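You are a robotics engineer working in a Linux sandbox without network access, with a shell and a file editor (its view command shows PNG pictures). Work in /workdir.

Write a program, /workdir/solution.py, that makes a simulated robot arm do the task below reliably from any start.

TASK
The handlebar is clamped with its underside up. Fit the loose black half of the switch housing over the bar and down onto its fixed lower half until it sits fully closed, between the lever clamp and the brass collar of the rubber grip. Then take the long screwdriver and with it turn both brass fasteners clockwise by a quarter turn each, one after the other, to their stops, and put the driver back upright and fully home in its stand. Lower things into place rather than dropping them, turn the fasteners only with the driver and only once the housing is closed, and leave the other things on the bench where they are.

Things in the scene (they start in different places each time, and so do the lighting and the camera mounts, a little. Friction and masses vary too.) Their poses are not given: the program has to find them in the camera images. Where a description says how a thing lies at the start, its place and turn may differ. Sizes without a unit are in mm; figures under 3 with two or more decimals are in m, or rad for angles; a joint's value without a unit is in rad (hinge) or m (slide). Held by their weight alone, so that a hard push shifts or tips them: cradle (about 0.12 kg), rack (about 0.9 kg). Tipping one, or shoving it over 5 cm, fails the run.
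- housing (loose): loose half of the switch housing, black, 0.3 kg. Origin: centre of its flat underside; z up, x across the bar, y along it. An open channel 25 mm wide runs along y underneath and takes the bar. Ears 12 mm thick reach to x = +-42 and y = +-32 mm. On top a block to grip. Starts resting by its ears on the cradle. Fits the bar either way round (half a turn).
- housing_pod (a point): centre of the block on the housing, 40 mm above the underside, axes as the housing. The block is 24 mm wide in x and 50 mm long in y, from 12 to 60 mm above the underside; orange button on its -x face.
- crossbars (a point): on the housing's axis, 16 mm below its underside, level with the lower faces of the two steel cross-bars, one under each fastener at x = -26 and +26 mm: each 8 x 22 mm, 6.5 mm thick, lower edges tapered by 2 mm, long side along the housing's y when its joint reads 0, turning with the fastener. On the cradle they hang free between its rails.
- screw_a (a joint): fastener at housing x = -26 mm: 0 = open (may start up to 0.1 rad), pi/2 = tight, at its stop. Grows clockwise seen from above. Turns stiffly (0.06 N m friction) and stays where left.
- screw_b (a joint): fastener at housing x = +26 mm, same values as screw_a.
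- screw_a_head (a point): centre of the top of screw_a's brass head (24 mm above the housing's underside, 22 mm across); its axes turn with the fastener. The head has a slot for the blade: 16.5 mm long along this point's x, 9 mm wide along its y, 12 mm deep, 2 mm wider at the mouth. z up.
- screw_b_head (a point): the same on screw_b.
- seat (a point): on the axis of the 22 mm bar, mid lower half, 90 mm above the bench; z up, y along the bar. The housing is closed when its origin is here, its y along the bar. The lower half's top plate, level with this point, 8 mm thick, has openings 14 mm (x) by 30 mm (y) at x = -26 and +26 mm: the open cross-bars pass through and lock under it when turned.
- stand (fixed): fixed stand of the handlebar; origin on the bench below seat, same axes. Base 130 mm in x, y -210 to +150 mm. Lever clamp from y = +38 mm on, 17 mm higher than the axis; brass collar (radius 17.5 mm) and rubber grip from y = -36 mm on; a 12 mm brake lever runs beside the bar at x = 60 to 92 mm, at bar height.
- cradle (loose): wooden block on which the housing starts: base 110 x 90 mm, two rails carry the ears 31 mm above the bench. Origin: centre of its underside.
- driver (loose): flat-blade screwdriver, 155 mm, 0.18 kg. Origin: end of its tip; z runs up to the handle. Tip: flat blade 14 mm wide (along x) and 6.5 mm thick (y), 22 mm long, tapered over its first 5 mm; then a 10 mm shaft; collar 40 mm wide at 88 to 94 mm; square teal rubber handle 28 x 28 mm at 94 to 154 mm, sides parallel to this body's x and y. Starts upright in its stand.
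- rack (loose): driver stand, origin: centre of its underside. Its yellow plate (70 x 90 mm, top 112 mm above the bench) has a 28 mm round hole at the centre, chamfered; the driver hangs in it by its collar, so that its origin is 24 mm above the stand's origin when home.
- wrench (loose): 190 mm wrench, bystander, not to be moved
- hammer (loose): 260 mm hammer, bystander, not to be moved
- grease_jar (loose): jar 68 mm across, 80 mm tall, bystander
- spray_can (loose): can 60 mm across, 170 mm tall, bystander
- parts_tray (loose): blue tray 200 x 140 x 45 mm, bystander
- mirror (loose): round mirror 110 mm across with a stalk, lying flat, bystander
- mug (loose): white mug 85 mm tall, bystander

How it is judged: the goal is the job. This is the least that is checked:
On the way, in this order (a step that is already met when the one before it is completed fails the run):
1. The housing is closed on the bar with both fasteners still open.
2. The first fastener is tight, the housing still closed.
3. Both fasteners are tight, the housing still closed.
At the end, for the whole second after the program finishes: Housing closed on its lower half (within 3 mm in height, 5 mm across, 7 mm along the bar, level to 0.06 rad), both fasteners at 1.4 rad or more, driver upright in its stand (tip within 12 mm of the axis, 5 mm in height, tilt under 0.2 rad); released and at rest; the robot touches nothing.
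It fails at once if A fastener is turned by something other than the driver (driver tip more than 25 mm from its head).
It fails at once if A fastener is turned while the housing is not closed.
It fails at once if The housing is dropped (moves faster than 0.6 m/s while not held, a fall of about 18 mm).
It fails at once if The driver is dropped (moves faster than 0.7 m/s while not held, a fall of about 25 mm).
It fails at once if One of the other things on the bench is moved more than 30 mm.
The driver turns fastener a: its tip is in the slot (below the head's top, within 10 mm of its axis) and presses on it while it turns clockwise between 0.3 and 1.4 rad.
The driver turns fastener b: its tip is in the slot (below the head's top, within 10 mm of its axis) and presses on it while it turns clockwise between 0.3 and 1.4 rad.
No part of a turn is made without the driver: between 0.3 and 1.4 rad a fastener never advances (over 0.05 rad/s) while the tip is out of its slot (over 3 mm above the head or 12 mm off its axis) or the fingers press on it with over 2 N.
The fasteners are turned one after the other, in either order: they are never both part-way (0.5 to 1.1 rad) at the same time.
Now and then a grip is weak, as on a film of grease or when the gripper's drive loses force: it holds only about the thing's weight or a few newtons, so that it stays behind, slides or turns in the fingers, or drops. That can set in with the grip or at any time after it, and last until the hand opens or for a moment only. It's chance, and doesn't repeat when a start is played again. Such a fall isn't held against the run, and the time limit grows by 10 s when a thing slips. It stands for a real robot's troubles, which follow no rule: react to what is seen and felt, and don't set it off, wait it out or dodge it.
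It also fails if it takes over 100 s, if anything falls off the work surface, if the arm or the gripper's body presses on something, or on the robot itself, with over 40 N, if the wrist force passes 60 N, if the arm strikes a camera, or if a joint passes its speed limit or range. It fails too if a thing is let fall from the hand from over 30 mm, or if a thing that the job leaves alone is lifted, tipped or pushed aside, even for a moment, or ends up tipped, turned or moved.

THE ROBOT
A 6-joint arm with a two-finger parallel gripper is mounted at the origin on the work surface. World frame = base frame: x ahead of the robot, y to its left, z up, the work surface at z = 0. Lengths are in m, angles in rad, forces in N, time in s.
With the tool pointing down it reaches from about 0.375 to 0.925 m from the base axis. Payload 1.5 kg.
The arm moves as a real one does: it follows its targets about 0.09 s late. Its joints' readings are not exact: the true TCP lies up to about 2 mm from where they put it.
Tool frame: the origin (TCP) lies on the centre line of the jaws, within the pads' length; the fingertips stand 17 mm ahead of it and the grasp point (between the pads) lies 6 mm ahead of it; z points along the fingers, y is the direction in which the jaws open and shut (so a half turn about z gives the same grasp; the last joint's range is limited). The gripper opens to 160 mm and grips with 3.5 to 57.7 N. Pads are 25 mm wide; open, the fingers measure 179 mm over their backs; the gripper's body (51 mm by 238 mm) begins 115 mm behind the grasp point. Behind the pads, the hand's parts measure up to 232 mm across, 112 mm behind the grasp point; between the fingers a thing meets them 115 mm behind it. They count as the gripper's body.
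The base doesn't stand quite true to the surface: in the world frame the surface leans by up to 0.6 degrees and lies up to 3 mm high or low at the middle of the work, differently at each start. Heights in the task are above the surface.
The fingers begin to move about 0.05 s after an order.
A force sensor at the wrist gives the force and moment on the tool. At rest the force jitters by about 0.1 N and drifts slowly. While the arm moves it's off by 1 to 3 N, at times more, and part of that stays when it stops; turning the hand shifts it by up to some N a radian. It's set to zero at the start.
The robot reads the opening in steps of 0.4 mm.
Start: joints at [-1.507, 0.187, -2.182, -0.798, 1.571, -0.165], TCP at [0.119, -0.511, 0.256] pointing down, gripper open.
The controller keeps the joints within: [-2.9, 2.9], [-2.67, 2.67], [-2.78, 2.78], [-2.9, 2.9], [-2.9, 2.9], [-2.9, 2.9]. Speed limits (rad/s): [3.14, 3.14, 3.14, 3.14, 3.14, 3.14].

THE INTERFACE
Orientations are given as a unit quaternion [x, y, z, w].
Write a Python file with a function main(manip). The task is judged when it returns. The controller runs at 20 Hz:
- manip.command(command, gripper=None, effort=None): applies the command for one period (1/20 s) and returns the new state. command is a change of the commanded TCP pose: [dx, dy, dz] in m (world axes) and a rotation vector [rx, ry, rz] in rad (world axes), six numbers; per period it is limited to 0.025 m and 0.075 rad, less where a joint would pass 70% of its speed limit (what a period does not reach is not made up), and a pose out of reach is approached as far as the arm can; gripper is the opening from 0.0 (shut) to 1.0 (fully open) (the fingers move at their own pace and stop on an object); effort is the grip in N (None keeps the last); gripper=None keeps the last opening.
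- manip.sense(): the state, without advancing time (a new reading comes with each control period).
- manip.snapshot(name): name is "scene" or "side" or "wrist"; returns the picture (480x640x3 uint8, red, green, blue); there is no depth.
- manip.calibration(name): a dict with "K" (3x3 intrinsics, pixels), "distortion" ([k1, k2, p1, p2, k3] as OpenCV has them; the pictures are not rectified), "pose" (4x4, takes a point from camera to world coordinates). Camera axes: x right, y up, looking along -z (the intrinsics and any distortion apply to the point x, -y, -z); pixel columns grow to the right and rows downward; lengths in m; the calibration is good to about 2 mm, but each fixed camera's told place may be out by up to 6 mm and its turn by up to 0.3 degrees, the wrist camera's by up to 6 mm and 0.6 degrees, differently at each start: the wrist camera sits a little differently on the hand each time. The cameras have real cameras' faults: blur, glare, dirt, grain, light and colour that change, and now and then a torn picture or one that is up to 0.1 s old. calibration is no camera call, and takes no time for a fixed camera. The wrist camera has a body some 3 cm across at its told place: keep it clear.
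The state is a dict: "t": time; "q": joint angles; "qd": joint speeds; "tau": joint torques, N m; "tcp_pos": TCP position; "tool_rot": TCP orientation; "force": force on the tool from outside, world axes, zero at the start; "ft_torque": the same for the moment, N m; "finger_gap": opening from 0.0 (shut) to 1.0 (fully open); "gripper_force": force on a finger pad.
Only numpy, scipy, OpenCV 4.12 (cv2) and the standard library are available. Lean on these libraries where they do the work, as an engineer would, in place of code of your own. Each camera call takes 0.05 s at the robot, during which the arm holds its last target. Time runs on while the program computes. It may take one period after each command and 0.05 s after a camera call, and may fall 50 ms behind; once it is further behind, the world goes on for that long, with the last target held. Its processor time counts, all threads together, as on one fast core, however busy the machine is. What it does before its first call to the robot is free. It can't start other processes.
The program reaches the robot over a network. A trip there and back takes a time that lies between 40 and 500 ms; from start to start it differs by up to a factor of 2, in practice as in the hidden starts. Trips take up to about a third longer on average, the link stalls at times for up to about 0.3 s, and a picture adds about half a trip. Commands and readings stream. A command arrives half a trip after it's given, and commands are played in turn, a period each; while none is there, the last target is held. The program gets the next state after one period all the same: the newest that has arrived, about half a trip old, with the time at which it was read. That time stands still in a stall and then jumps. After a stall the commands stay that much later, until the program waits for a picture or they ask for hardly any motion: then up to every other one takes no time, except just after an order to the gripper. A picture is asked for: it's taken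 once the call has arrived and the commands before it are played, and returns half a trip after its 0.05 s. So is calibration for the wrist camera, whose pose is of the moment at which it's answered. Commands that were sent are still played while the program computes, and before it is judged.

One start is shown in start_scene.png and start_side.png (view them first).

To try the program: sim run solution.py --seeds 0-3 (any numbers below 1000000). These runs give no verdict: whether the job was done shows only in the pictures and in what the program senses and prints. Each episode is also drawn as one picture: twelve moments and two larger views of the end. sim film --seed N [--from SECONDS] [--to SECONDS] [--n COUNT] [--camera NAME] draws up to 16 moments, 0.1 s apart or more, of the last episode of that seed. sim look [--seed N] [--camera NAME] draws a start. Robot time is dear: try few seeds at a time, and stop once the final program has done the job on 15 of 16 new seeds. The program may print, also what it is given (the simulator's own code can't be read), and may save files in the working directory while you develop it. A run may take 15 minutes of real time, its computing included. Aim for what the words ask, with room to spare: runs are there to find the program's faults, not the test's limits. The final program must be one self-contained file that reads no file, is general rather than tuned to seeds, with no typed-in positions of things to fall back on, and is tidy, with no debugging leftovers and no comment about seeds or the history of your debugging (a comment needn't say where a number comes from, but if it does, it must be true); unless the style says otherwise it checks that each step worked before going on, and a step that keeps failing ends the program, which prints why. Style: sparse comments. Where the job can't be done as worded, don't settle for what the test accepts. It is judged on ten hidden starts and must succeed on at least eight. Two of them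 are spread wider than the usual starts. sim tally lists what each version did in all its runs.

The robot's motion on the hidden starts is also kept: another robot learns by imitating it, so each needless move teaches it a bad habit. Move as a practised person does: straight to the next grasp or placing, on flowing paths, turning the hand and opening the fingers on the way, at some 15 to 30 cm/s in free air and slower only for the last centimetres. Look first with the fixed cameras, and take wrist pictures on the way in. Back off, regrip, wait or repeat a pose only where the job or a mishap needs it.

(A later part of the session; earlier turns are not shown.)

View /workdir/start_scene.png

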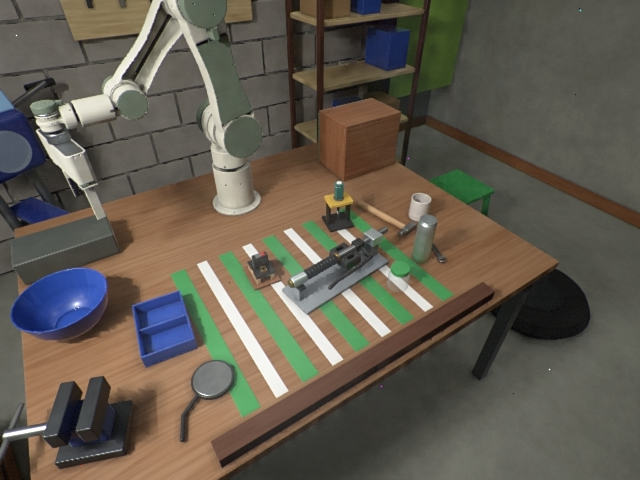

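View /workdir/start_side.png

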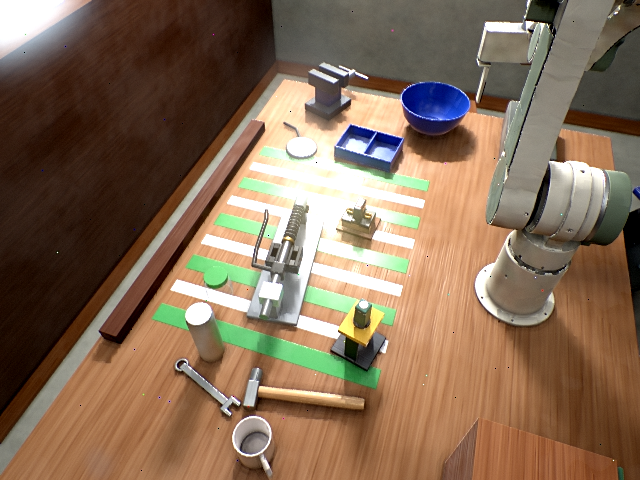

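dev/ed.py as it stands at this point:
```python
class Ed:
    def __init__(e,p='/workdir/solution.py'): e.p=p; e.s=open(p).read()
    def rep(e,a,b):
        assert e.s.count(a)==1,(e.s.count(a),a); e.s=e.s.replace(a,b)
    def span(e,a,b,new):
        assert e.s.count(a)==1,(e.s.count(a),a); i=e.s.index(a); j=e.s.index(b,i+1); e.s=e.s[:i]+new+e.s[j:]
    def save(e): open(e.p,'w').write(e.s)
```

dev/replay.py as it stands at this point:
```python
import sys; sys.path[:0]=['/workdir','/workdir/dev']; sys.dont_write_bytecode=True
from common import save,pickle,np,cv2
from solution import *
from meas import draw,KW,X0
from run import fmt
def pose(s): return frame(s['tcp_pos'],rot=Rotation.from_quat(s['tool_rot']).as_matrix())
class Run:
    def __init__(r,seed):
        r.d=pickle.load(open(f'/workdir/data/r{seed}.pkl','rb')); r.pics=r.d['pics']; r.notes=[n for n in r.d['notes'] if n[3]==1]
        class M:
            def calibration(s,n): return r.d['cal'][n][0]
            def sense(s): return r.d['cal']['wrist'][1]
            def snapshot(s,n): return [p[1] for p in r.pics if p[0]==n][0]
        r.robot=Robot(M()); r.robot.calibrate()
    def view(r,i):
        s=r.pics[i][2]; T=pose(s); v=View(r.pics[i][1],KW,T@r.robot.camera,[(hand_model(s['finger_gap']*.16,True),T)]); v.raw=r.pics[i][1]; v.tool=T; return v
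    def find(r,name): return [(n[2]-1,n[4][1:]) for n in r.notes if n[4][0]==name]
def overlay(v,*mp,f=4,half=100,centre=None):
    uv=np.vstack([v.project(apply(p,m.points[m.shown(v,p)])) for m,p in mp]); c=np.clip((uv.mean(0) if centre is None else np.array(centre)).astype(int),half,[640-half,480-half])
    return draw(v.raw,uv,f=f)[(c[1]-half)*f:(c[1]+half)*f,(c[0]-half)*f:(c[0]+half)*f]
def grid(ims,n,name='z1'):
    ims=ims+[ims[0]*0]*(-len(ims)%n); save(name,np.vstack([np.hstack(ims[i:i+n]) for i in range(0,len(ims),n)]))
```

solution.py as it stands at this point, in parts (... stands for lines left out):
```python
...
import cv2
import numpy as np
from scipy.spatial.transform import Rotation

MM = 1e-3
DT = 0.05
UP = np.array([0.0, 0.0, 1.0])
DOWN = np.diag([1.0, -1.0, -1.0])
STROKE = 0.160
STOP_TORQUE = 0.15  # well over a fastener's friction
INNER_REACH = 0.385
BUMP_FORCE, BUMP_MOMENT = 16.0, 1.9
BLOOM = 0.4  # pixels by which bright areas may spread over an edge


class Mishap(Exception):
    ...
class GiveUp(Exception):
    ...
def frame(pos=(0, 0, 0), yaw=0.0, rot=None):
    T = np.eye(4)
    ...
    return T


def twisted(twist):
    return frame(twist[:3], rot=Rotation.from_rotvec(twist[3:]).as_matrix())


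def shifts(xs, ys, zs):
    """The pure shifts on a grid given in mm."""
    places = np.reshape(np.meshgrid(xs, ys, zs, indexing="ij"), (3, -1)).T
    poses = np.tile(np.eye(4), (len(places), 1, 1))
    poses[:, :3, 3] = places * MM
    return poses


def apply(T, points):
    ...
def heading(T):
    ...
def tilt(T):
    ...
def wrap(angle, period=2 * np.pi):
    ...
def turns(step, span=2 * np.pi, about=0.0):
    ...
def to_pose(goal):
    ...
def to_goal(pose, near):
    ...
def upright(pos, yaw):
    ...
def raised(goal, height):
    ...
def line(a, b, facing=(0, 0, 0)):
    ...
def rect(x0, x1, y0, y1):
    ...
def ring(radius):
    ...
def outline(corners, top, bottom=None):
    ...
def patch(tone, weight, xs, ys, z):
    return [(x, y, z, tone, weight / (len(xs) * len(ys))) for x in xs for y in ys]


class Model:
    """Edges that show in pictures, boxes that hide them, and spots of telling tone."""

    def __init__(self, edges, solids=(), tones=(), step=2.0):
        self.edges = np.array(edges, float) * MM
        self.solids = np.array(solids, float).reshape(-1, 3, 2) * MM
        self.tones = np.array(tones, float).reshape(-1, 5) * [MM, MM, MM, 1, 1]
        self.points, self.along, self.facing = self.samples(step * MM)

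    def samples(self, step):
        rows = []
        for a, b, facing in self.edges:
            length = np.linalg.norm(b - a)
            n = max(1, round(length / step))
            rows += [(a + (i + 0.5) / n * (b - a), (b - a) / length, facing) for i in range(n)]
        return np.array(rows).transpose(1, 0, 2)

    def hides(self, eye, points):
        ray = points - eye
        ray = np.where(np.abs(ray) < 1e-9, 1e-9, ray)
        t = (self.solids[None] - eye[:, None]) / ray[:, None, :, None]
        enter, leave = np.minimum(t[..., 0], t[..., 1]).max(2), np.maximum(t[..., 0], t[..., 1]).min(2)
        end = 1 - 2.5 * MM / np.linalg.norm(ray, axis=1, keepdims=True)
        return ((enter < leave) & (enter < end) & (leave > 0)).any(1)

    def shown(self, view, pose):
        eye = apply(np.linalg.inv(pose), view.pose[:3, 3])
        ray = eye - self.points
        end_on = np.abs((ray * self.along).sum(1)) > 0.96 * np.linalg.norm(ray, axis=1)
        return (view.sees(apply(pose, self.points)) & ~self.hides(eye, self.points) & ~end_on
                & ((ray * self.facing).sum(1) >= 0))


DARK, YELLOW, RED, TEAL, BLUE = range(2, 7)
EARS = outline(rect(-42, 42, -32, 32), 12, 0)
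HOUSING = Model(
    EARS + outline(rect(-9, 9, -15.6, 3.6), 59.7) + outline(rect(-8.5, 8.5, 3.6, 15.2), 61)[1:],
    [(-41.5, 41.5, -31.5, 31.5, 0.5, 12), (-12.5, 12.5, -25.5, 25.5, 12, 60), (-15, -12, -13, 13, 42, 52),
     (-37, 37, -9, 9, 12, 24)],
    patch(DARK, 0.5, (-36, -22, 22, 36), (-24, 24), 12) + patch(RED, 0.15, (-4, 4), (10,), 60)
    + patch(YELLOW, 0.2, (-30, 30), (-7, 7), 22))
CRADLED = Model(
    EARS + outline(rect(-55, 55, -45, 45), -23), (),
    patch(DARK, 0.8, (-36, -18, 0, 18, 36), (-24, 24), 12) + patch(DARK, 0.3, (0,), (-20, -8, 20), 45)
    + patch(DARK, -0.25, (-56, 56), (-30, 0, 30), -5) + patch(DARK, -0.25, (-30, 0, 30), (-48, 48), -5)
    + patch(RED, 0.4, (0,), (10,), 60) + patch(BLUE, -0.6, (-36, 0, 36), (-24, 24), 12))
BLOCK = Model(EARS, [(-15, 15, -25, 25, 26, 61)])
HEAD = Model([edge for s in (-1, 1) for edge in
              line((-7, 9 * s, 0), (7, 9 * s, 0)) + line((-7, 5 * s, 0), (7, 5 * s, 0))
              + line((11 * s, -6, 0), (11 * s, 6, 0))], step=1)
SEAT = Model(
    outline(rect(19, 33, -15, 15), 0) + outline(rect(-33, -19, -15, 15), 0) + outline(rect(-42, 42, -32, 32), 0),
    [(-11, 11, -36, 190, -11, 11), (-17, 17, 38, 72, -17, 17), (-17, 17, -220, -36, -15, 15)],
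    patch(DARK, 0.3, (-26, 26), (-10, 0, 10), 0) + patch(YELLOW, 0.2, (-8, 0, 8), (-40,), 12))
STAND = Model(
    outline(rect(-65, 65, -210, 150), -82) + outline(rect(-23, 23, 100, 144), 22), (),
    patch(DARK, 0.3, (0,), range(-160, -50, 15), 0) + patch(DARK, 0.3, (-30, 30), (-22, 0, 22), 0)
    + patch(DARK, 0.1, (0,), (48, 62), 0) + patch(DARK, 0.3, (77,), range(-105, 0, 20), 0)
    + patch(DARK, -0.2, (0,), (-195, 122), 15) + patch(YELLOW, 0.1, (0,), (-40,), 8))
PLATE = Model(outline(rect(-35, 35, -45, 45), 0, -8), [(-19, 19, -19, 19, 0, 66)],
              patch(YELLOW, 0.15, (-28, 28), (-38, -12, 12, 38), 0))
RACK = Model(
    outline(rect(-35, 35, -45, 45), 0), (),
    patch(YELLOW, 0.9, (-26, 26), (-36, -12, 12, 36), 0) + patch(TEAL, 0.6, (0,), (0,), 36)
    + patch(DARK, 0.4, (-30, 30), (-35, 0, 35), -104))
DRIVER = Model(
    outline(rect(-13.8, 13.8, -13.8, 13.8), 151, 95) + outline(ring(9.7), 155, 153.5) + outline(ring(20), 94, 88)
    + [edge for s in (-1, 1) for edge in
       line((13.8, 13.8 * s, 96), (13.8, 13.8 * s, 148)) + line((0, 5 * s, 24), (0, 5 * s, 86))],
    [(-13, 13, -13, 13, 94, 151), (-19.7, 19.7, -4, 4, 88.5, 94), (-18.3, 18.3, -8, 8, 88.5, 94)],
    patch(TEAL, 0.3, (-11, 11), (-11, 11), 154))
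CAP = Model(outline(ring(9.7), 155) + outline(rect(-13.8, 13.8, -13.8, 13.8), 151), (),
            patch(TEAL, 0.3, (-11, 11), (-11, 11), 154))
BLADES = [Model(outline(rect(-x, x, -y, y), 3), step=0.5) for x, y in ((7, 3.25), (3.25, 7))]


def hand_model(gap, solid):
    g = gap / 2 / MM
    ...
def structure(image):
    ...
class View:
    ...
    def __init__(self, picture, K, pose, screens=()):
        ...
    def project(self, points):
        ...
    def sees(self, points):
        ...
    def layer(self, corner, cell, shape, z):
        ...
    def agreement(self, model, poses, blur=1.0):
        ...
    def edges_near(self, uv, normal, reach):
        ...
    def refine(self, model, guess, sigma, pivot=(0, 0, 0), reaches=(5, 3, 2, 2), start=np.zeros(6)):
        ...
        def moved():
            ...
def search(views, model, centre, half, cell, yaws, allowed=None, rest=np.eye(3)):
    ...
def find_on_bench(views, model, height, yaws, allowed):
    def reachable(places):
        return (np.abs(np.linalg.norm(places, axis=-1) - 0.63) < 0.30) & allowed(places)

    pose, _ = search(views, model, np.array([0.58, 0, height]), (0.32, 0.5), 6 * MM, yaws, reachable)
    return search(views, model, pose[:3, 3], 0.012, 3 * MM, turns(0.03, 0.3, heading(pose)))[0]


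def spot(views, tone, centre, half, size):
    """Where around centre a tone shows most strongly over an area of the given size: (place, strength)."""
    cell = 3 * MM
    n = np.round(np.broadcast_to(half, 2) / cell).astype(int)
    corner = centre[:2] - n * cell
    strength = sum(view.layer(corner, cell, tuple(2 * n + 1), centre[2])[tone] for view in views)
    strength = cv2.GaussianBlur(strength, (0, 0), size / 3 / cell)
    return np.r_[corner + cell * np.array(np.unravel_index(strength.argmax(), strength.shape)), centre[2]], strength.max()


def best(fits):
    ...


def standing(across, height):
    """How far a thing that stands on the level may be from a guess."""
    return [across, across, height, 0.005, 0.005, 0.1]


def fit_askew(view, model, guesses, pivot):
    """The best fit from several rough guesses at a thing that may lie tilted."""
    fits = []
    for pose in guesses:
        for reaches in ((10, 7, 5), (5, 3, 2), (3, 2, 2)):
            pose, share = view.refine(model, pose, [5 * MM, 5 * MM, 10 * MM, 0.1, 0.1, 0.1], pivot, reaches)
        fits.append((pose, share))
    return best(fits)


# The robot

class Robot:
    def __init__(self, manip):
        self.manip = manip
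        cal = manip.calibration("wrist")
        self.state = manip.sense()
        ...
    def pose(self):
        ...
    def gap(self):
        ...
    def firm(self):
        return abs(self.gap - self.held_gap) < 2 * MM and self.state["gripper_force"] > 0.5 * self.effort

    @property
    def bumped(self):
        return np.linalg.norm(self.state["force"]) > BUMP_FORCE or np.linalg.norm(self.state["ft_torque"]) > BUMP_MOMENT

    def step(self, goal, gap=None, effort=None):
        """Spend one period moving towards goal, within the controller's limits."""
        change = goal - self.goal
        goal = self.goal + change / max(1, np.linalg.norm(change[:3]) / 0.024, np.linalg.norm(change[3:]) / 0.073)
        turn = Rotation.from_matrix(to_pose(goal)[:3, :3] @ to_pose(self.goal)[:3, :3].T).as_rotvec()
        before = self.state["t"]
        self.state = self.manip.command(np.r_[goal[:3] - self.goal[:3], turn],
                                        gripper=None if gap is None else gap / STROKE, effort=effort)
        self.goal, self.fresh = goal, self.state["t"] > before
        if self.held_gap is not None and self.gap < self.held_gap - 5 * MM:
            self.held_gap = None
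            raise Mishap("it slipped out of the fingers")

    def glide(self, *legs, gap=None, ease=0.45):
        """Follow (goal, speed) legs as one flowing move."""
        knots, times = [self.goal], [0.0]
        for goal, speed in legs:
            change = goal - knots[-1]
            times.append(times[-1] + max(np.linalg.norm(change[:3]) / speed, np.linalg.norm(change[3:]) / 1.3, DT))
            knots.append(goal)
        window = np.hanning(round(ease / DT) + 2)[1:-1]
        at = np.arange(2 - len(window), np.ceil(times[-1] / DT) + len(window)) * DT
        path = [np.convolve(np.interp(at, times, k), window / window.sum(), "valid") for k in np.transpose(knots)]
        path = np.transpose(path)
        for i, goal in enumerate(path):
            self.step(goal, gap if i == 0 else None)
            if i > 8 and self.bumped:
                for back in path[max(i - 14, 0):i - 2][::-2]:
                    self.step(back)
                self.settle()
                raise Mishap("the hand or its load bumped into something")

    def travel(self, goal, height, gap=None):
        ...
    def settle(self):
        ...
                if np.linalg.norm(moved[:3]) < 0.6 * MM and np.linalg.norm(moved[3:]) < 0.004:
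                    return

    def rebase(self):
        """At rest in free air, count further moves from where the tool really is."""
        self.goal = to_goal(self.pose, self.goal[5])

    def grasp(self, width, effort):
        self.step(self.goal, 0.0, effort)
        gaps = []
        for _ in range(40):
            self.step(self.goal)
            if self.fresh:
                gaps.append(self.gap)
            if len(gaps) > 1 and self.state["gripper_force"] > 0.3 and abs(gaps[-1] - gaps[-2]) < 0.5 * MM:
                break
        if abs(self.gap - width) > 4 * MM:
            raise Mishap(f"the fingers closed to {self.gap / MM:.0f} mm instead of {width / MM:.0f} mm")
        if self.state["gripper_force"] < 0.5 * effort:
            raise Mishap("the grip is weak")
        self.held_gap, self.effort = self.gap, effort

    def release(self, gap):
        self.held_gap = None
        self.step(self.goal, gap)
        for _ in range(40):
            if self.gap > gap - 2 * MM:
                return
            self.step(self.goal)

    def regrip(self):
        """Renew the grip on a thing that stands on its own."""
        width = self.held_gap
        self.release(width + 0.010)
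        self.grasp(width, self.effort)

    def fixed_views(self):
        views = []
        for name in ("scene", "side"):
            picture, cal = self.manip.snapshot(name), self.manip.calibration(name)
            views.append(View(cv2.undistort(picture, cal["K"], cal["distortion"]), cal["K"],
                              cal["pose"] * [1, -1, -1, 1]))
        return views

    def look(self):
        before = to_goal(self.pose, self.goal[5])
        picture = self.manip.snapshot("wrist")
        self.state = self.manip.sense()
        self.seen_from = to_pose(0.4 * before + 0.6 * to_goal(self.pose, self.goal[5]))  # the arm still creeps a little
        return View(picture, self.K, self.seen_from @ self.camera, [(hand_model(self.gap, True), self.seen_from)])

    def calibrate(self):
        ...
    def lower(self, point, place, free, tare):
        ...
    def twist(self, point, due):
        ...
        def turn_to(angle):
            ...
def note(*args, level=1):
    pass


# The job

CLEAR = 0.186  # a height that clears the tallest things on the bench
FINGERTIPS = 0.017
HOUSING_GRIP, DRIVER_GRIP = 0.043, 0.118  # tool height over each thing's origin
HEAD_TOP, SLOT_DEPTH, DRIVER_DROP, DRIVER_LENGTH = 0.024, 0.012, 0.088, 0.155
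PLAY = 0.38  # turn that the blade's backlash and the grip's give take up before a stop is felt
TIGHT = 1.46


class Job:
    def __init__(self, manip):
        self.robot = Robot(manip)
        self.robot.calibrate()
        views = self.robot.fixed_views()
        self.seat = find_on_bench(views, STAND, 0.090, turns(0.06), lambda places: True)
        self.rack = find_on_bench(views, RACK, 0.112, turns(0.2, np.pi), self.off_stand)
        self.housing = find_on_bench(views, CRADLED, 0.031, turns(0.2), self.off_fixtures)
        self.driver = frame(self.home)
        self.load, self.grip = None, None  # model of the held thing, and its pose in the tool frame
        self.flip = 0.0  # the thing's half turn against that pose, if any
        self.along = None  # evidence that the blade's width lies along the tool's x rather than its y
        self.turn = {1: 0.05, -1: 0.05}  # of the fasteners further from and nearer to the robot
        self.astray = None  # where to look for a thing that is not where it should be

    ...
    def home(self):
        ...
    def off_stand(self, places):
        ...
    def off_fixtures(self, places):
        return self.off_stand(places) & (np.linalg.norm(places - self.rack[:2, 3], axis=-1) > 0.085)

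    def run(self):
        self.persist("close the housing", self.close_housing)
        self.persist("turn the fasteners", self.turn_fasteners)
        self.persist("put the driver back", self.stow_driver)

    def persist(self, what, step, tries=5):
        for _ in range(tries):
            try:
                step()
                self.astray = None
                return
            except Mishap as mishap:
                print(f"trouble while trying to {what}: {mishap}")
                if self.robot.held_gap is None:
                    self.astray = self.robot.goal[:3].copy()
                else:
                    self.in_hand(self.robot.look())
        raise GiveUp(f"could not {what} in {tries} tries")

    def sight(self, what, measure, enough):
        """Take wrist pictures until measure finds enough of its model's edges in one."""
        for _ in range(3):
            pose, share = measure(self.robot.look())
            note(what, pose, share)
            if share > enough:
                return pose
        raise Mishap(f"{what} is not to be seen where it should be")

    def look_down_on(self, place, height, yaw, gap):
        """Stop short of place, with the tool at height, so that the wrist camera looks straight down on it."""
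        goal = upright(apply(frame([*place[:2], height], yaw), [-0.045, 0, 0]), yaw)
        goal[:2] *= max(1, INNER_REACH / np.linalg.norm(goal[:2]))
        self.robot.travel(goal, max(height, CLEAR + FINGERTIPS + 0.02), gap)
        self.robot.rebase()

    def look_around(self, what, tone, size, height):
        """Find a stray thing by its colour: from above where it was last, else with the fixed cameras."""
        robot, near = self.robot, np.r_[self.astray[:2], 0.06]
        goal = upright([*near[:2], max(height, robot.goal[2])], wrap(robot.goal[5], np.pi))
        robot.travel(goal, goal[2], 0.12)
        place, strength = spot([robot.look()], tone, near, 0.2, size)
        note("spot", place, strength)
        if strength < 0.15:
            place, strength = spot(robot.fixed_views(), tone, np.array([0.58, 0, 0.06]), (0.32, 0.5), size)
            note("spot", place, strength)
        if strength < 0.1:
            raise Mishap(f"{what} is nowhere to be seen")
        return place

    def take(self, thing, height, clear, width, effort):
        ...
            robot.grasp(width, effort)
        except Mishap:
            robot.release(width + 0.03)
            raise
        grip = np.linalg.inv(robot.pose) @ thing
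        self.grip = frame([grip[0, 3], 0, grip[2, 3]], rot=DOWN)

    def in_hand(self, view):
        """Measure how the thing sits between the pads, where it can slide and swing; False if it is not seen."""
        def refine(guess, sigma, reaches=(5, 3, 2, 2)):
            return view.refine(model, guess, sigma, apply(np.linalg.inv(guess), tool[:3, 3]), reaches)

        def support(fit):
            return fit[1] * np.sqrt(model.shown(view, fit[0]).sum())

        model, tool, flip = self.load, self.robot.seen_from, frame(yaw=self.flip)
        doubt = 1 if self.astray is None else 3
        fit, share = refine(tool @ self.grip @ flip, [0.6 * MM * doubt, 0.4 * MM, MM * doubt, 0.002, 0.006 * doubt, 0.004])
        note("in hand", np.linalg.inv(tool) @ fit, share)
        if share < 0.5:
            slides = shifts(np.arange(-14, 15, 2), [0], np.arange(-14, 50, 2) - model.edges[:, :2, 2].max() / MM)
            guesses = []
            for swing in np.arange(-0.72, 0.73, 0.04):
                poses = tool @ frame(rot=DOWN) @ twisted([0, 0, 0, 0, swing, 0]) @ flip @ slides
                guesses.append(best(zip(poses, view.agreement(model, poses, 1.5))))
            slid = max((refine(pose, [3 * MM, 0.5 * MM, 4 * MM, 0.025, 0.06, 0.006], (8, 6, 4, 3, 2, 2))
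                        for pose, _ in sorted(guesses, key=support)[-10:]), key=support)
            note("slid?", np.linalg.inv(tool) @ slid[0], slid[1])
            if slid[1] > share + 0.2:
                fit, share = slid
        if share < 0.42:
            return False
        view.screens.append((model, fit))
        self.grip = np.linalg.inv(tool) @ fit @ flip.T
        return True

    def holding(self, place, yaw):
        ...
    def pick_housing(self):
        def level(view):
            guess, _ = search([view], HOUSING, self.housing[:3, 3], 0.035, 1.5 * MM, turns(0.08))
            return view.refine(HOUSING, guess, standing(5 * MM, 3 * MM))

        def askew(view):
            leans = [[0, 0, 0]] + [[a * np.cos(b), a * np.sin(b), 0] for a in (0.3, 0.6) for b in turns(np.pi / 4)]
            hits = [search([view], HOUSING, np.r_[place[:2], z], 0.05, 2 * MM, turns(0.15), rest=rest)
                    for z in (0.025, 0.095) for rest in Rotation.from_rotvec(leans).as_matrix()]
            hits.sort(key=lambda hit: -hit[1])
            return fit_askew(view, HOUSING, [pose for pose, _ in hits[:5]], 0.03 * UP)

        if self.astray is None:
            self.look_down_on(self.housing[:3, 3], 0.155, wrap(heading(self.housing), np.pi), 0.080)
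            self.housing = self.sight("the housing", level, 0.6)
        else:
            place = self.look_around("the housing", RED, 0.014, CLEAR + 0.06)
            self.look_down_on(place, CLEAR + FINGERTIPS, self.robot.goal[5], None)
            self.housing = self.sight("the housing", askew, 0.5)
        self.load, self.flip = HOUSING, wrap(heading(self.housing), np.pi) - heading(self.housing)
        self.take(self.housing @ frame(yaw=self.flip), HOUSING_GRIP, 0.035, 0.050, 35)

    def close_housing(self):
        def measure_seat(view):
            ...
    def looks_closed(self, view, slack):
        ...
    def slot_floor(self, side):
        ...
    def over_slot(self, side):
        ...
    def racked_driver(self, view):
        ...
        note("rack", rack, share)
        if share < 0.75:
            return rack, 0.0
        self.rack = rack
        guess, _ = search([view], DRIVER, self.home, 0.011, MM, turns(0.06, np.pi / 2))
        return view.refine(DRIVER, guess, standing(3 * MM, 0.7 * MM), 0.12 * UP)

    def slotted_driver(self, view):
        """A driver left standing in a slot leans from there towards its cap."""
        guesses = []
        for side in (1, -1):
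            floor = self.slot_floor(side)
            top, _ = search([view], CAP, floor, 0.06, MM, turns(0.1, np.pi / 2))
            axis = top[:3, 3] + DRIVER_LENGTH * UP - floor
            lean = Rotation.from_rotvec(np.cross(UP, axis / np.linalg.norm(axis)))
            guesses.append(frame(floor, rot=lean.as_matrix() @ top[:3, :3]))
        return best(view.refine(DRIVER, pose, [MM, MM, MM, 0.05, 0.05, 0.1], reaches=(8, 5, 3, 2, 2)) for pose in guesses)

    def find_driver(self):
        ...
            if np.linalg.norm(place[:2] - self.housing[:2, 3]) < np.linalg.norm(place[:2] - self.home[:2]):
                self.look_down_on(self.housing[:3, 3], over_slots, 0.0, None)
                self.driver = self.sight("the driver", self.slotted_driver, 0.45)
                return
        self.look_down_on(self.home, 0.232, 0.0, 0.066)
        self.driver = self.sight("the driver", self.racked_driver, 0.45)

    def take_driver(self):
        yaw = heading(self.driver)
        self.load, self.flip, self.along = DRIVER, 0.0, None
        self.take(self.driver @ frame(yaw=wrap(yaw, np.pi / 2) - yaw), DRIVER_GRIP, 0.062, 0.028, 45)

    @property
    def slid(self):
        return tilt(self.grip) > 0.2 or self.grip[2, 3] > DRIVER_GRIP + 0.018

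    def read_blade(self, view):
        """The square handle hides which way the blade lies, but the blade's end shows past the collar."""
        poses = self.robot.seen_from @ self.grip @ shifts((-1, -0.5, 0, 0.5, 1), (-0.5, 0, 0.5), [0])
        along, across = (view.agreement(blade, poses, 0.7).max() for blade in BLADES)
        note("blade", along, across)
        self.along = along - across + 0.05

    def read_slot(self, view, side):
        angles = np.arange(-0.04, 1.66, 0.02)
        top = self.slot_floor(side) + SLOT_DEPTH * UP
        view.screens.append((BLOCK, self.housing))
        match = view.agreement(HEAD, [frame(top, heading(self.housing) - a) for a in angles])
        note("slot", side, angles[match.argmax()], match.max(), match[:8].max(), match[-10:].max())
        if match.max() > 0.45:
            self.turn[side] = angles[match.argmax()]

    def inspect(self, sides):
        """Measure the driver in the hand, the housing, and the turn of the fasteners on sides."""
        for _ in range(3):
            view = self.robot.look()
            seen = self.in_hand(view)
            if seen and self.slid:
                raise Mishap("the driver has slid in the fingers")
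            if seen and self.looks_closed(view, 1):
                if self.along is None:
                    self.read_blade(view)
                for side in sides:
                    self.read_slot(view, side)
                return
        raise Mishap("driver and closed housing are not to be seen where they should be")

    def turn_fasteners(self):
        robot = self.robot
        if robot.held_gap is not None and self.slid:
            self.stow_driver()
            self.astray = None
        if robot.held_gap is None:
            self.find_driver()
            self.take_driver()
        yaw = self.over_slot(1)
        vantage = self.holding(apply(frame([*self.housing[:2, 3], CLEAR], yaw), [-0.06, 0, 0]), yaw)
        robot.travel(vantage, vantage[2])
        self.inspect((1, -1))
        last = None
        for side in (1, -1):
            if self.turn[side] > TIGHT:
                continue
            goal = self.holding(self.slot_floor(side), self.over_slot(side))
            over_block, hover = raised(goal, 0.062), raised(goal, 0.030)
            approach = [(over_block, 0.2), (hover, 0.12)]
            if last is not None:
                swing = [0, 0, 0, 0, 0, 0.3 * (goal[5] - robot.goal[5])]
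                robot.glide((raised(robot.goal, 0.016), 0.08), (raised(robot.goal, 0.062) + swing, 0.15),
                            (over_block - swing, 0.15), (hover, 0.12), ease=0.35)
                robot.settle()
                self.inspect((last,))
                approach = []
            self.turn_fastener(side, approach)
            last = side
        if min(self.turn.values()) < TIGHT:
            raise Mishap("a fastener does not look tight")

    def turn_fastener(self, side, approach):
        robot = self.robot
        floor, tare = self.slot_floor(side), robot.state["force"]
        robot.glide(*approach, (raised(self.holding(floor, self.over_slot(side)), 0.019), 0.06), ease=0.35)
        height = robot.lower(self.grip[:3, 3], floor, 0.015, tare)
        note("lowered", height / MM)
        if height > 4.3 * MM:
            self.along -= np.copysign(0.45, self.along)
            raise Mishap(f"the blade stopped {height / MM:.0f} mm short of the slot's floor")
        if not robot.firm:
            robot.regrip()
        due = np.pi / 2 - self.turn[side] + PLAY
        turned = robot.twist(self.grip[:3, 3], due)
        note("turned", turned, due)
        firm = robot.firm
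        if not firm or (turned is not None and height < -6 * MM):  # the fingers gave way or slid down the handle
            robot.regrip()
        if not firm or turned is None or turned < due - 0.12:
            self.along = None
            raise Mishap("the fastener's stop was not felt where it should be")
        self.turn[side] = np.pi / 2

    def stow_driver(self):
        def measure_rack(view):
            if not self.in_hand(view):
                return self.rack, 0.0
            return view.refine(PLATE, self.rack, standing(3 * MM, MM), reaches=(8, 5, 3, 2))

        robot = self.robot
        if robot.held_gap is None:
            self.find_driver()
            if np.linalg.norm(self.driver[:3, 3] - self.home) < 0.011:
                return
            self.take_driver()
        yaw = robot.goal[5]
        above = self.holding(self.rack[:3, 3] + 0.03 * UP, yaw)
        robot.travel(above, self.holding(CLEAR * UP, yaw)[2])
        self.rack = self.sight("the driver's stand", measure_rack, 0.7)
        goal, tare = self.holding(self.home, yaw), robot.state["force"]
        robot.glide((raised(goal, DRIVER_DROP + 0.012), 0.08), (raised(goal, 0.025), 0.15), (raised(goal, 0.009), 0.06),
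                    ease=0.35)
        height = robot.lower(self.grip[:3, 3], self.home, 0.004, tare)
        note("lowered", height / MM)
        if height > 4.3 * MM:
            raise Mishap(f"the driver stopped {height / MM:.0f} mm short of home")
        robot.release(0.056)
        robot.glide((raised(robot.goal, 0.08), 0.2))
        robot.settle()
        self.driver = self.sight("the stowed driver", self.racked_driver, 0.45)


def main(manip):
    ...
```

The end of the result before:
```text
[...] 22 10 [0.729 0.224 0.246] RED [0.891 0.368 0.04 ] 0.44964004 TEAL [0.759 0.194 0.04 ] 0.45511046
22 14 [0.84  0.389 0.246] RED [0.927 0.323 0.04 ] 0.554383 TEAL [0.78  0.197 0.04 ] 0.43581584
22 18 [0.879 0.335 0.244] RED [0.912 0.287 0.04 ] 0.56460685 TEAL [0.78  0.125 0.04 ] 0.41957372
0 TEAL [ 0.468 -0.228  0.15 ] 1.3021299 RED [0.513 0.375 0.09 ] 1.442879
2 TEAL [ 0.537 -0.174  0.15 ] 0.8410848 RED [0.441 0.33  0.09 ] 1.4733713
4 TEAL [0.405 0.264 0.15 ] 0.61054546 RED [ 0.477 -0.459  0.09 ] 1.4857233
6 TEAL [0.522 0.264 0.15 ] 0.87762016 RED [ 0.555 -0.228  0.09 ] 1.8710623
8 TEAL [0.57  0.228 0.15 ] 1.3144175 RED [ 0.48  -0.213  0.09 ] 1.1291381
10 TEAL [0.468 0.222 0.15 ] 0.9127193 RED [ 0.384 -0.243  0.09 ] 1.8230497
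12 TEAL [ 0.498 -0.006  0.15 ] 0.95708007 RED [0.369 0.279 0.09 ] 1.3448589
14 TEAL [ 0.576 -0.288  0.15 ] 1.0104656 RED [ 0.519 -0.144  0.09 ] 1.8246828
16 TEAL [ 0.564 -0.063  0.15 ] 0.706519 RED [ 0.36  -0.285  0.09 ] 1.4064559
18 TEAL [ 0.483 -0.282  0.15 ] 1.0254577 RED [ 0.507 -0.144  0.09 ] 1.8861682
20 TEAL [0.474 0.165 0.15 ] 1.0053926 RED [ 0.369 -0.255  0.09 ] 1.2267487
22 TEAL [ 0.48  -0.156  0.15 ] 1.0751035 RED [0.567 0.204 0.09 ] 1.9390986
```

```bash
cd /workdir/dev && cat > e4.py <<'E'
from ed import Ed
e=Ed()
e.rep("STROKE = 0.160\n","STROKE, FULL_EFFORT = 0.160, 57.7\n")
e.span("CAP = Model(","BLADES =",'''FALLEN = Model(
    outline(rect(-30, 28, -14, 14), 12) + line((33, -20, 0), (33, 20, 0))
    + [edge for s in (-1, 1) for edge in line((38, 5 * s, 6), (120, 5 * s, 6))], (),
    patch(TEAL, 0.6, (-20, 0, 20), (-8, 8), 12))
''')
# search: full rest pose not needed; keep
e.span("def spot(views","def best(",'''def spot(views, tone, size):
    """Where on the bench a tone shows most strongly over an area of the given size: (place, strength)."""
    corner, cell, shape = np.array([0.25, -0.55, 0.04]), 3 * MM, (234, 367)
    strength = sum(view.layer(corner[:2], cell, shape, corner[2])[tone] for view in views)
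    strength = cv2.GaussianBlur(strength, (0, 0), size / 3 / cell)
    return corner + cell * np.array([*np.unravel_index(strength.argmax(), shape), 0]), strength.max()


''')
e.rep('self.state["gripper_force"] > 0.5 * self.effort','self.state["gripper_force"] > 0.75 * self.effort')
e.span("    def step(self, goal","    def glide(",'''    def feel(self, state):
        self.state = state
        if self.held_gap is not None and self.gap < self.held_gap - 5 * MM:
            self.held_gap = None
            raise Mishap("it slipped out of the fingers")

    def step(self, goal, gap=None, effort=None):
        """Spend one period moving towards goal, within the controller's limits; squeeze harder if the grip fades."""
        change = goal - self.goal
        goal = self.goal + change / max(1, np.linalg.norm(change[:3]) / 0.024, np.linalg.norm(change[3:]) / 0.073)
        turn = Rotation.from_matrix(to_pose(goal)[:3, :3] @ to_pose(self.goal)[:3, :3].T).as_rotvec()
        if self.held_gap is not None and not self.firm:
            effort = FULL_EFFORT
        state = self.manip.command(np.r_[goal[:3] - self.goal[:3], turn],
                                   gripper=None if gap is None else gap / STROKE, effort=effort)
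        self.goal, self.fresh = goal, state["t"] > self.state["t"]
        self.feel(state)

''')
e.rep("        self.state = self.manip.sense()\n        self.seen_from","        self.feel(self.manip.sense())\n        self.seen_from")
e.span("    def grasp(self","    def release(",'''    def grasp(self, width, effort):
        self.step(self.goal, 0.0, effort)
        gaps = []
        for _ in range(40):
            self.step(self.goal)
            pressing = self.state["gripper_force"] > 0.3
            if self.fresh and (gaps or not pressing):
                gaps.append(self.gap)
            if len(gaps) > 1 and (pressing or self.gap < 2 * MM) and abs(gaps[-1] - gaps[-2]) < 0.5 * MM:
                break
        if abs(self.gap - width) > 4 * MM:
            raise Mishap(f"the fingers closed to {self.gap / MM:.0f} mm instead of {width / MM:.0f} mm")
        self.held_gap, self.effort = self.gap, effort

''')
e.span("    def regrip(self","    def fixed_views(",'''    def regrip(self):
        """Renew a weak grip on a supported thing, too quickly for it to topple."""
        print("renewing a weak grip")
        self.settle()
        width, self.held_gap = self.held_gap, None
        for _ in range(3):
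            self.step(self.goal, width + 8 * MM)
        self.grasp(width, self.effort)

''')
e.rep("        self.astray = None  # where to look for a thing that is not where it should be\n","        self.lost = False  # the thing being worked with may not be where it should be\n")
e.span("    def persist(self","    def sight(",'''    def persist(self, what, step, tries=5):
        for attempt in range(tries):
            try:
                if attempt and self.robot.held_gap is not None:
                    self.in_hand(self.robot.look())
                step()
                self.lost = False
                return
            except Mishap as mishap:
                print(f"trouble while trying to {what}: {mishap}")
                self.lost |= self.robot.held_gap is None
        raise GiveUp(f"could not {what} in {tries} tries")

''')
e.span("    def look_around(self","    def in_hand(",'''    def look_around(self, tone, size):
        """Where a lost thing's colour shows, from high above the hand's place or else to the fixed cameras."""
        robot = self.robot
        robot.travel(upright([*robot.goal[:2], 0.32], robot.goal[5]), 0.32, 0.14)
        place, strength = spot([robot.look()], tone, size)
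        note("spot", place, strength)
        if strength < 0.65:
            place, strength = spot(robot.fixed_views(), tone, size)
            note("spot", place, strength)
        return place if strength > 0.6 else None

    def take(self, thing, grip, clear, width, effort):
        """Grasp across the thing's y so that it sits at grip in the tool frame, coming in from clear away."""
        robot, ahead = self.robot, np.arctan2(thing[1, 3], thing[0, 3]) - 0.15
        goal = to_goal(thing @ np.linalg.inv(grip), ahead)
        goal[5] = np.clip(goal[5], ahead - WRIST_TURN, ahead + WRIST_TURN)
        if np.linalg.norm(goal[3:5]) < 0.04:
            goal[3:5] = 0
        above = np.r_[apply(to_pose(goal), -clear * UP), goal[3:]]
        if self.lost:
            over = np.r_[above[:2], robot.goal[2], goal[3:]]
            robot.glide((over, 0.2), (above, 0.12), (goal, 0.05), gap=width + 0.024)
        else:
            robot.glide((above, 0.16), (goal, 0.12), gap=width + 0.03)
        robot.settle()
        try:
            robot.grasp(width, effort)
            if not robot.firm:
                robot.regrip()
            if not robot.firm:
                raise Mishap("the grip stays weak")
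        except Mishap:
            robot.release(width + 0.024)
            raise
        x, _, z = apply(np.linalg.inv(robot.pose), thing[:3, 3])
        self.grip = frame([x, 0, z], rot=grip[:3, :3])

''')
e.rep("doubt = 1 if self.astray is None else 3","doubt = 3 if self.lost else 1")
e.rep("tool @ frame(rot=DOWN) @ twisted([0, 0, 0, 0, swing, 0]) @ flip @ slides","tool @ frame(rot=self.grip[:3, :3]) @ pitched(swing) @ flip @ slides")
e.rep("if slid[1] > share + 0.2:","if slid[1] > max(share + 0.2, 0.55):")
e.rep("def shifts(xs",'''def pitched(angle):
    return twisted([0, 0, 0, 0, angle, 0])


def shifts(xs''')
e.rep("HOUSING_GRIP, DRIVER_GRIP = 0.043, 0.118  # tool height over each thing's origin\n",
'''WRIST_TURN = 2.7
HOUSING_GRIP, DRIVER_GRIP = frame(0.043 * UP, rot=DOWN), frame(0.118 * UP, rot=DOWN)
SLANT_GRIP = frame(0.010 * UP, rot=DOWN) @ pitched(-1.15) @ frame(-0.122 * UP)  # for a driver that lies on the bench
''')
e.span("        if self.astray is None:\n            self.look_down_on(self.housing","        self.load, self.flip = HOUSING",'''        if self.lost:
            place = self.look_around(RED, 0.014)
            if place is None:
                raise GiveUp("the housing is lost, or lies so that it cannot be taken from above")
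            self.look_down_on(place, CLEAR + FINGERTIPS, self.robot.goal[5], None)
            self.housing = self.sight("the housing", askew, 0.58)
        else:
            self.look_down_on(self.housing[:3, 3], 0.155, wrap(heading(self.housing), np.pi), 0.080)
            self.housing = self.sight("the housing", level, 0.6)
''')
e.rep("        self.driver = frame(self.home)\n","")
e.span("    def slotted_driver(self","    def read_blade(",'''    def take_driver(self):
        self.look_down_on(self.home, 0.232, 0.0, 0.066)
        driver = self.sight("the driver", self.racked_driver, 0.45)
        self.load, self.flip, self.along = DRIVER, 0.0, None
        self.take(driver @ frame(yaw=wrap(heading(driver), np.pi / 2) - heading(driver)), DRIVER_GRIP, 0.062, 0.028, 45)

    def pick_up_driver(self):
        """Take the driver from the bench, if it has fallen there."""
        def fallen(view):
            handles = [search([view], FALLEN, np.r_[place[:2], z], 0.04, 2 * MM, turns(0.06))[0] for z in (0.018, 0.04)]
            lying = [pitched(-np.pi / 2 + slope) @ frame(-0.124 * UP) for slope in (-0.1, 0.2)]
            return fit_askew(view, DRIVER, [handle @ pose for handle in handles for pose in lying], 0.11 * UP)

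        place = self.look_around(TEAL, 0.028)
        if place is not None and np.linalg.norm(place[:2] - self.home[:2]) > 0.055:
            self.look_down_on(place, CLEAR + FINGERTIPS, self.robot.goal[5], None)
            self.take(self.sight("the fallen driver", fallen, 0.55), SLANT_GRIP, 0.07, 0.028, 45)

    @property
    def slid(self):
        """Whether the driver sits too far from its working grip."""
        return tilt(self.grip) > 0.2 or self.grip[2, 3] > DRIVER_GRIP[2, 3] + 0.018

    def rack_driver(self):
        def measure_rack(view):
            if not self.in_hand(view):
                return self.rack, 0.0
            if self.slid:  # the leaning hand does not have the stand in view
                return self.rack, 1.0
            return view.refine(PLATE, self.rack, standing(3 * MM, MM), reaches=(8, 5, 3, 2))

        robot = self.robot
        yaw = np.arctan2(self.home[1], self.home[0]) if self.slid else robot.goal[5]
        robot.travel(self.holding(self.rack[:3, 3] + 0.03 * UP, yaw), self.holding(CLEAR * UP, yaw)[2])
        self.rack = self.sight("the driver's stand", measure_rack, 0.7)
        goal, tare = self.holding(self.home, yaw), robot.state["force"]
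        robot.glide((raised(goal, DRIVER_DROP + 0.012), 0.08), (raised(goal, 0.025), 0.06 if self.slid else 0.15),
                    (raised(goal, 0.009), 0.06), ease=0.35)
        height = robot.lower(self.grip[:3, 3], self.home, 0.004, tare)
        note("lowered", height / MM)
        if height > 4.3 * MM:
            raise Mishap(f"the driver stopped {height / MM:.0f} mm short of home")
        robot.release(0.056)
        robot.glide((raised(robot.goal, 0.08), 0.2))
        robot.settle()
        self.lost = False

''')
e.span("        if robot.held_gap is not None and self.slid:","        yaw = self.over_slot(1)",'''        if robot.held_gap is None and self.lost:
            self.pick_up_driver()
        if robot.held_gap is not None and self.slid:
            self.rack_driver()
        if robot.held_gap is None:
            self.take_driver()
''')
e.span("        firm = robot.firm\n","            self.along = None\n            raise Mishap(\"the fastener's stop",'''        if not robot.firm or (turned is not None and height < -6 * MM):  # the fingers gave way or slid down the handle
            robot.regrip()
        if turned is None or turned < due - 0.12:
''')
e.span("    def stow_driver(self","\n\ndef main(",'''    def stow_driver(self):
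        robot = self.robot
        if robot.held_gap is None:
            self.pick_up_driver()
        if robot.held_gap is not None:
            self.rack_driver()
        if self.lost or self.slid:
            self.look_down_on(self.home, 0.232, 0.0, None)
        self.sight("the stowed driver", self.racked_driver, 0.45)
''')
e.save()
E
python3 e4.py && grep -n "astray\|self.driver\|DRIVER_LENGTH" ../solution.py; cat > t17.py <<'E'
from replay import *
import solution as S,time,sys
np.set_printoptions(precision=3,suppress=True,linewidth=150)
r=Run(20); i=r.find('spot')[0][0]; v=r.view(i); place,s=spot([v],TEAL,0.028); print(place,s); t=time.process_time()
handles = [search([v], FALLEN, np.r_[place[:2], z], 0.04, 2 * MM, turns(0.06))[0] for z in (0.018, 0.04)]
lying = [pitched(-np.pi / 2 + slope) @ frame(-0.124 * UP) for slope in (-0.1, 0.2)]
ims=[]
for g in [h@p for h in handles for p in lying]:
    p,s=fit_askew(v, DRIVER, [g], 0.11 * UP); print(p[:3,3],apply(p,0.124*UP),p[:3,2],p[:3,1],s); ims.append(overlay(v,(DRIVER,p),f=3,half=90))
print(time.process_time()-t); grid(ims,2)
E
python3 t17.py
```

View /workdir/pics/z1.png

```text
632:HEAD_TOP, SLOT_DEPTH, DRIVER_DROP, DRIVER_LENGTH = 0.024, 0.012, 0.088, 0.155
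[ 0.853 -0.019  0.04 ] 0.939807
[ 0.822 -0.127  0.055] [ 0.862 -0.021  0.006] [ 0.327  0.861 -0.39 ] [ 0.873 -0.433 -0.224] 0.6594594594594595
[ 0.828 -0.134  0.026] [ 0.863 -0.016  0.007] [ 0.284  0.947 -0.15 ] [ 0.915 -0.314 -0.253] 0.6417112299465241
[ 0.817 -0.131  0.071] [ 0.856 -0.023  0.024] [ 0.318  0.871 -0.373] [ 0.863 -0.429 -0.266] 0.6216216216216216
[ 0.827 -0.139  0.013] [ 0.854 -0.02   0.034] [0.217 0.962 0.168] [ 0.922 -0.145 -0.358] 0.5867346938775511
0.39376747599999984
```

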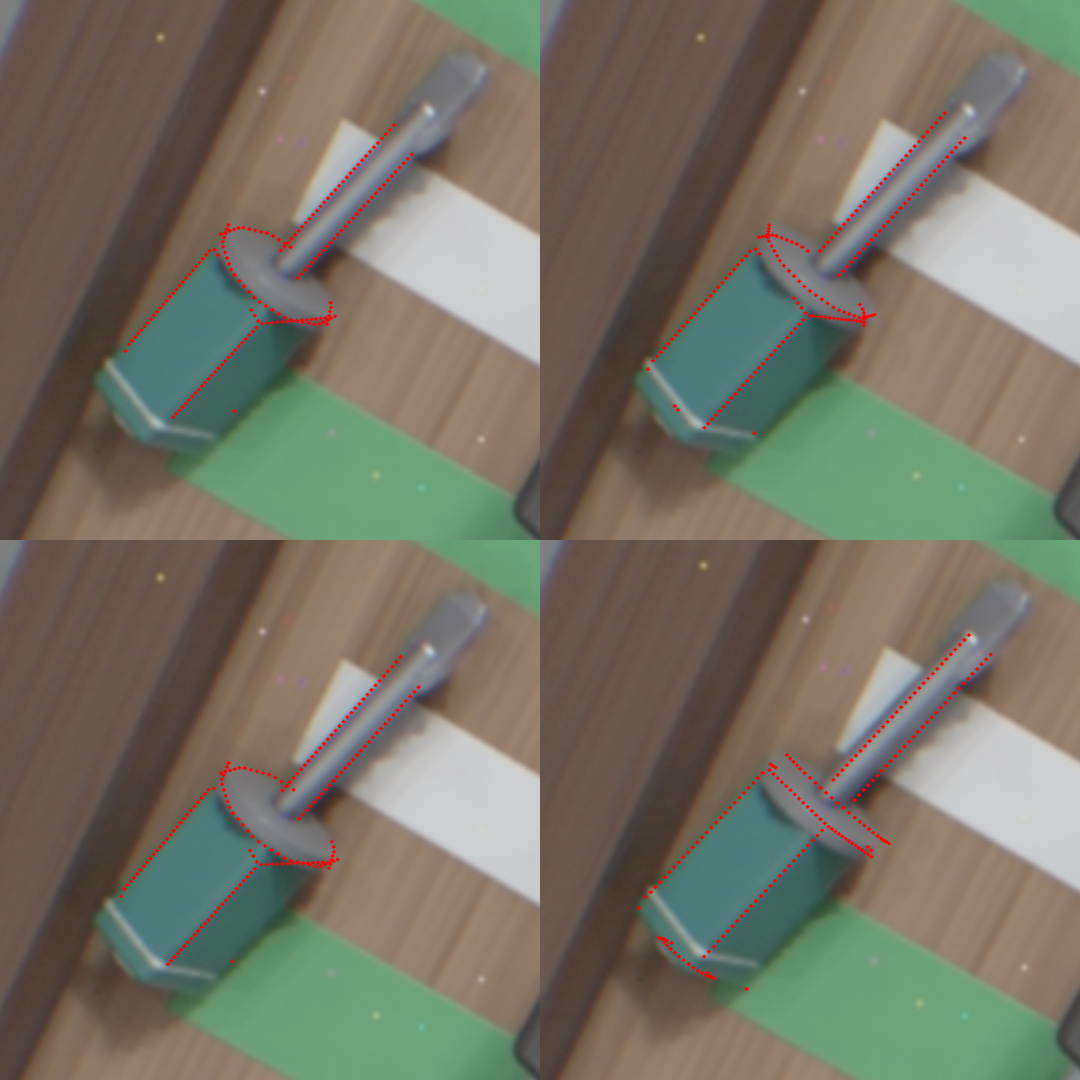

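```bash
cd /workdir/dev && cat > e5.py <<'E'
from ed import Ed
e=Ed()
e.span("FALLEN = Model(","BLADES =",'''FALLEN = Model(  # the driver seen from its +x side, about the middle of its handle
    line((11, -11, 30), (11, 11, 30)) + line((17, -10, -36), (17, 10, -36)) + line((0, -4, -124), (0, 4, -124))
    + [edge for s in (-1, 1) for edge in line((13.8, 13.8 * s, -28), (13.8, 13.8 * s, 24))
       + line((0, 20 * s, -36), (0, 20 * s, -30)) + line((0, 5 * s, -100), (0, 5 * s, -38))], (),
    [spot for z in (-20, 0, 20) for spot in patch(TEAL, 0.2, (13.8,), (-8, 8), z)])
'''.replace("[spot for z in (-20, 0, 20) for spot in","[dot for z in (-20, 0, 20) for dot in"))
e.span("            handles = [search","        place = self.look_around(TEAL",'''            guess, _ = search([view], FALLEN, np.r_[place[:2], 0.017], 0.04, 2 * MM, turns(0.05),
                              rest=pitched(-np.pi / 2 - 0.1)[:3, :3])
            handle, share = view.refine(FALLEN, guess, [3 * MM, 5 * MM, 5 * MM, 0.1, 0.02, 0.01], reaches=(8, 5, 3, 2, 2))
            return handle @ frame(-0.124 * UP), share

''')
e.span("def fit_askew(","# The robot","")
e.rep("""            hits.sort(key=lambda hit: -hit[1])
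            return fit_askew(view, HOUSING, [pose for pose, _ in hits[:5]], 0.03 * UP)
""","""            fits = sorted(hits, key=lambda hit: hit[1])[-5:]
            for reaches in ((10, 7, 5), (5, 3, 2), (3, 2, 2)):
                fits = [view.refine(HOUSING, pose, [5 * MM, 5 * MM, 10 * MM, 0.1, 0.1, 0.1], 0.03 * UP, reaches)
                        for pose, _ in fits]
            return best(fits)
""")
e.rep("HEAD_TOP, SLOT_DEPTH, DRIVER_DROP, DRIVER_LENGTH = 0.024, 0.012, 0.088, 0.155","HEAD_TOP, SLOT_DEPTH, DRIVER_DROP = 0.024, 0.012, 0.088")
e.save()
E
python3 e5.py; cat > t17.py <<'E'
from replay import *
import solution as S,time,sys
np.set_printoptions(precision=3,suppress=True,linewidth=150)
r=Run(20); i=r.find('spot')[0][0]; view=v=r.view(i); place,s=spot([v],TEAL,0.028); print(place,s); t=time.process_time()
guess, _ = search([view], FALLEN, np.r_[place[:2], 0.017], 0.04, 2 * MM, turns(0.05),rest=pitched(-np.pi / 2 - 0.1)[:3, :3])
p, share = view.refine(FALLEN, guess, [3 * MM, 5 * MM, 5 * MM, 0.1, 0.02, 0.01], reaches=(8, 5, 3, 2, 2))
print(p,share,time.process_time()-t); grid([overlay(v,(FALLEN,q),f=3,half=90) for q in (guess,p)],2)
g=to_goal(p@frame(-0.124*UP)@np.linalg.inv(SLANT_GRIP),0); print(g, SLANT_GRIP)
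E
python3 t17.py; cp ../data/r20.pkl ../data/r2001.pkl
```

View /workdir/pics/z1.png

```text
[ 0.853 -0.019  0.04 ] 0.939807
[[ 0.032  0.936  0.35   0.864]
 [ 0.095 -0.351  0.931 -0.023]
 [ 0.995  0.003 -0.101  0.017]
 [ 0.     0.     0.     1.   ]] 0.45517241379310347 0.0772955839999998
[ 0.865 -0.02   0.026 -0.49   0.181 -1.93 ] [[ 0.408  0.    -0.913  0.111]
 [ 0.    -1.     0.     0.   ]
 [-0.913  0.    -0.408  0.06 ]
 [ 0.     0.     0.     1.   ]]
```

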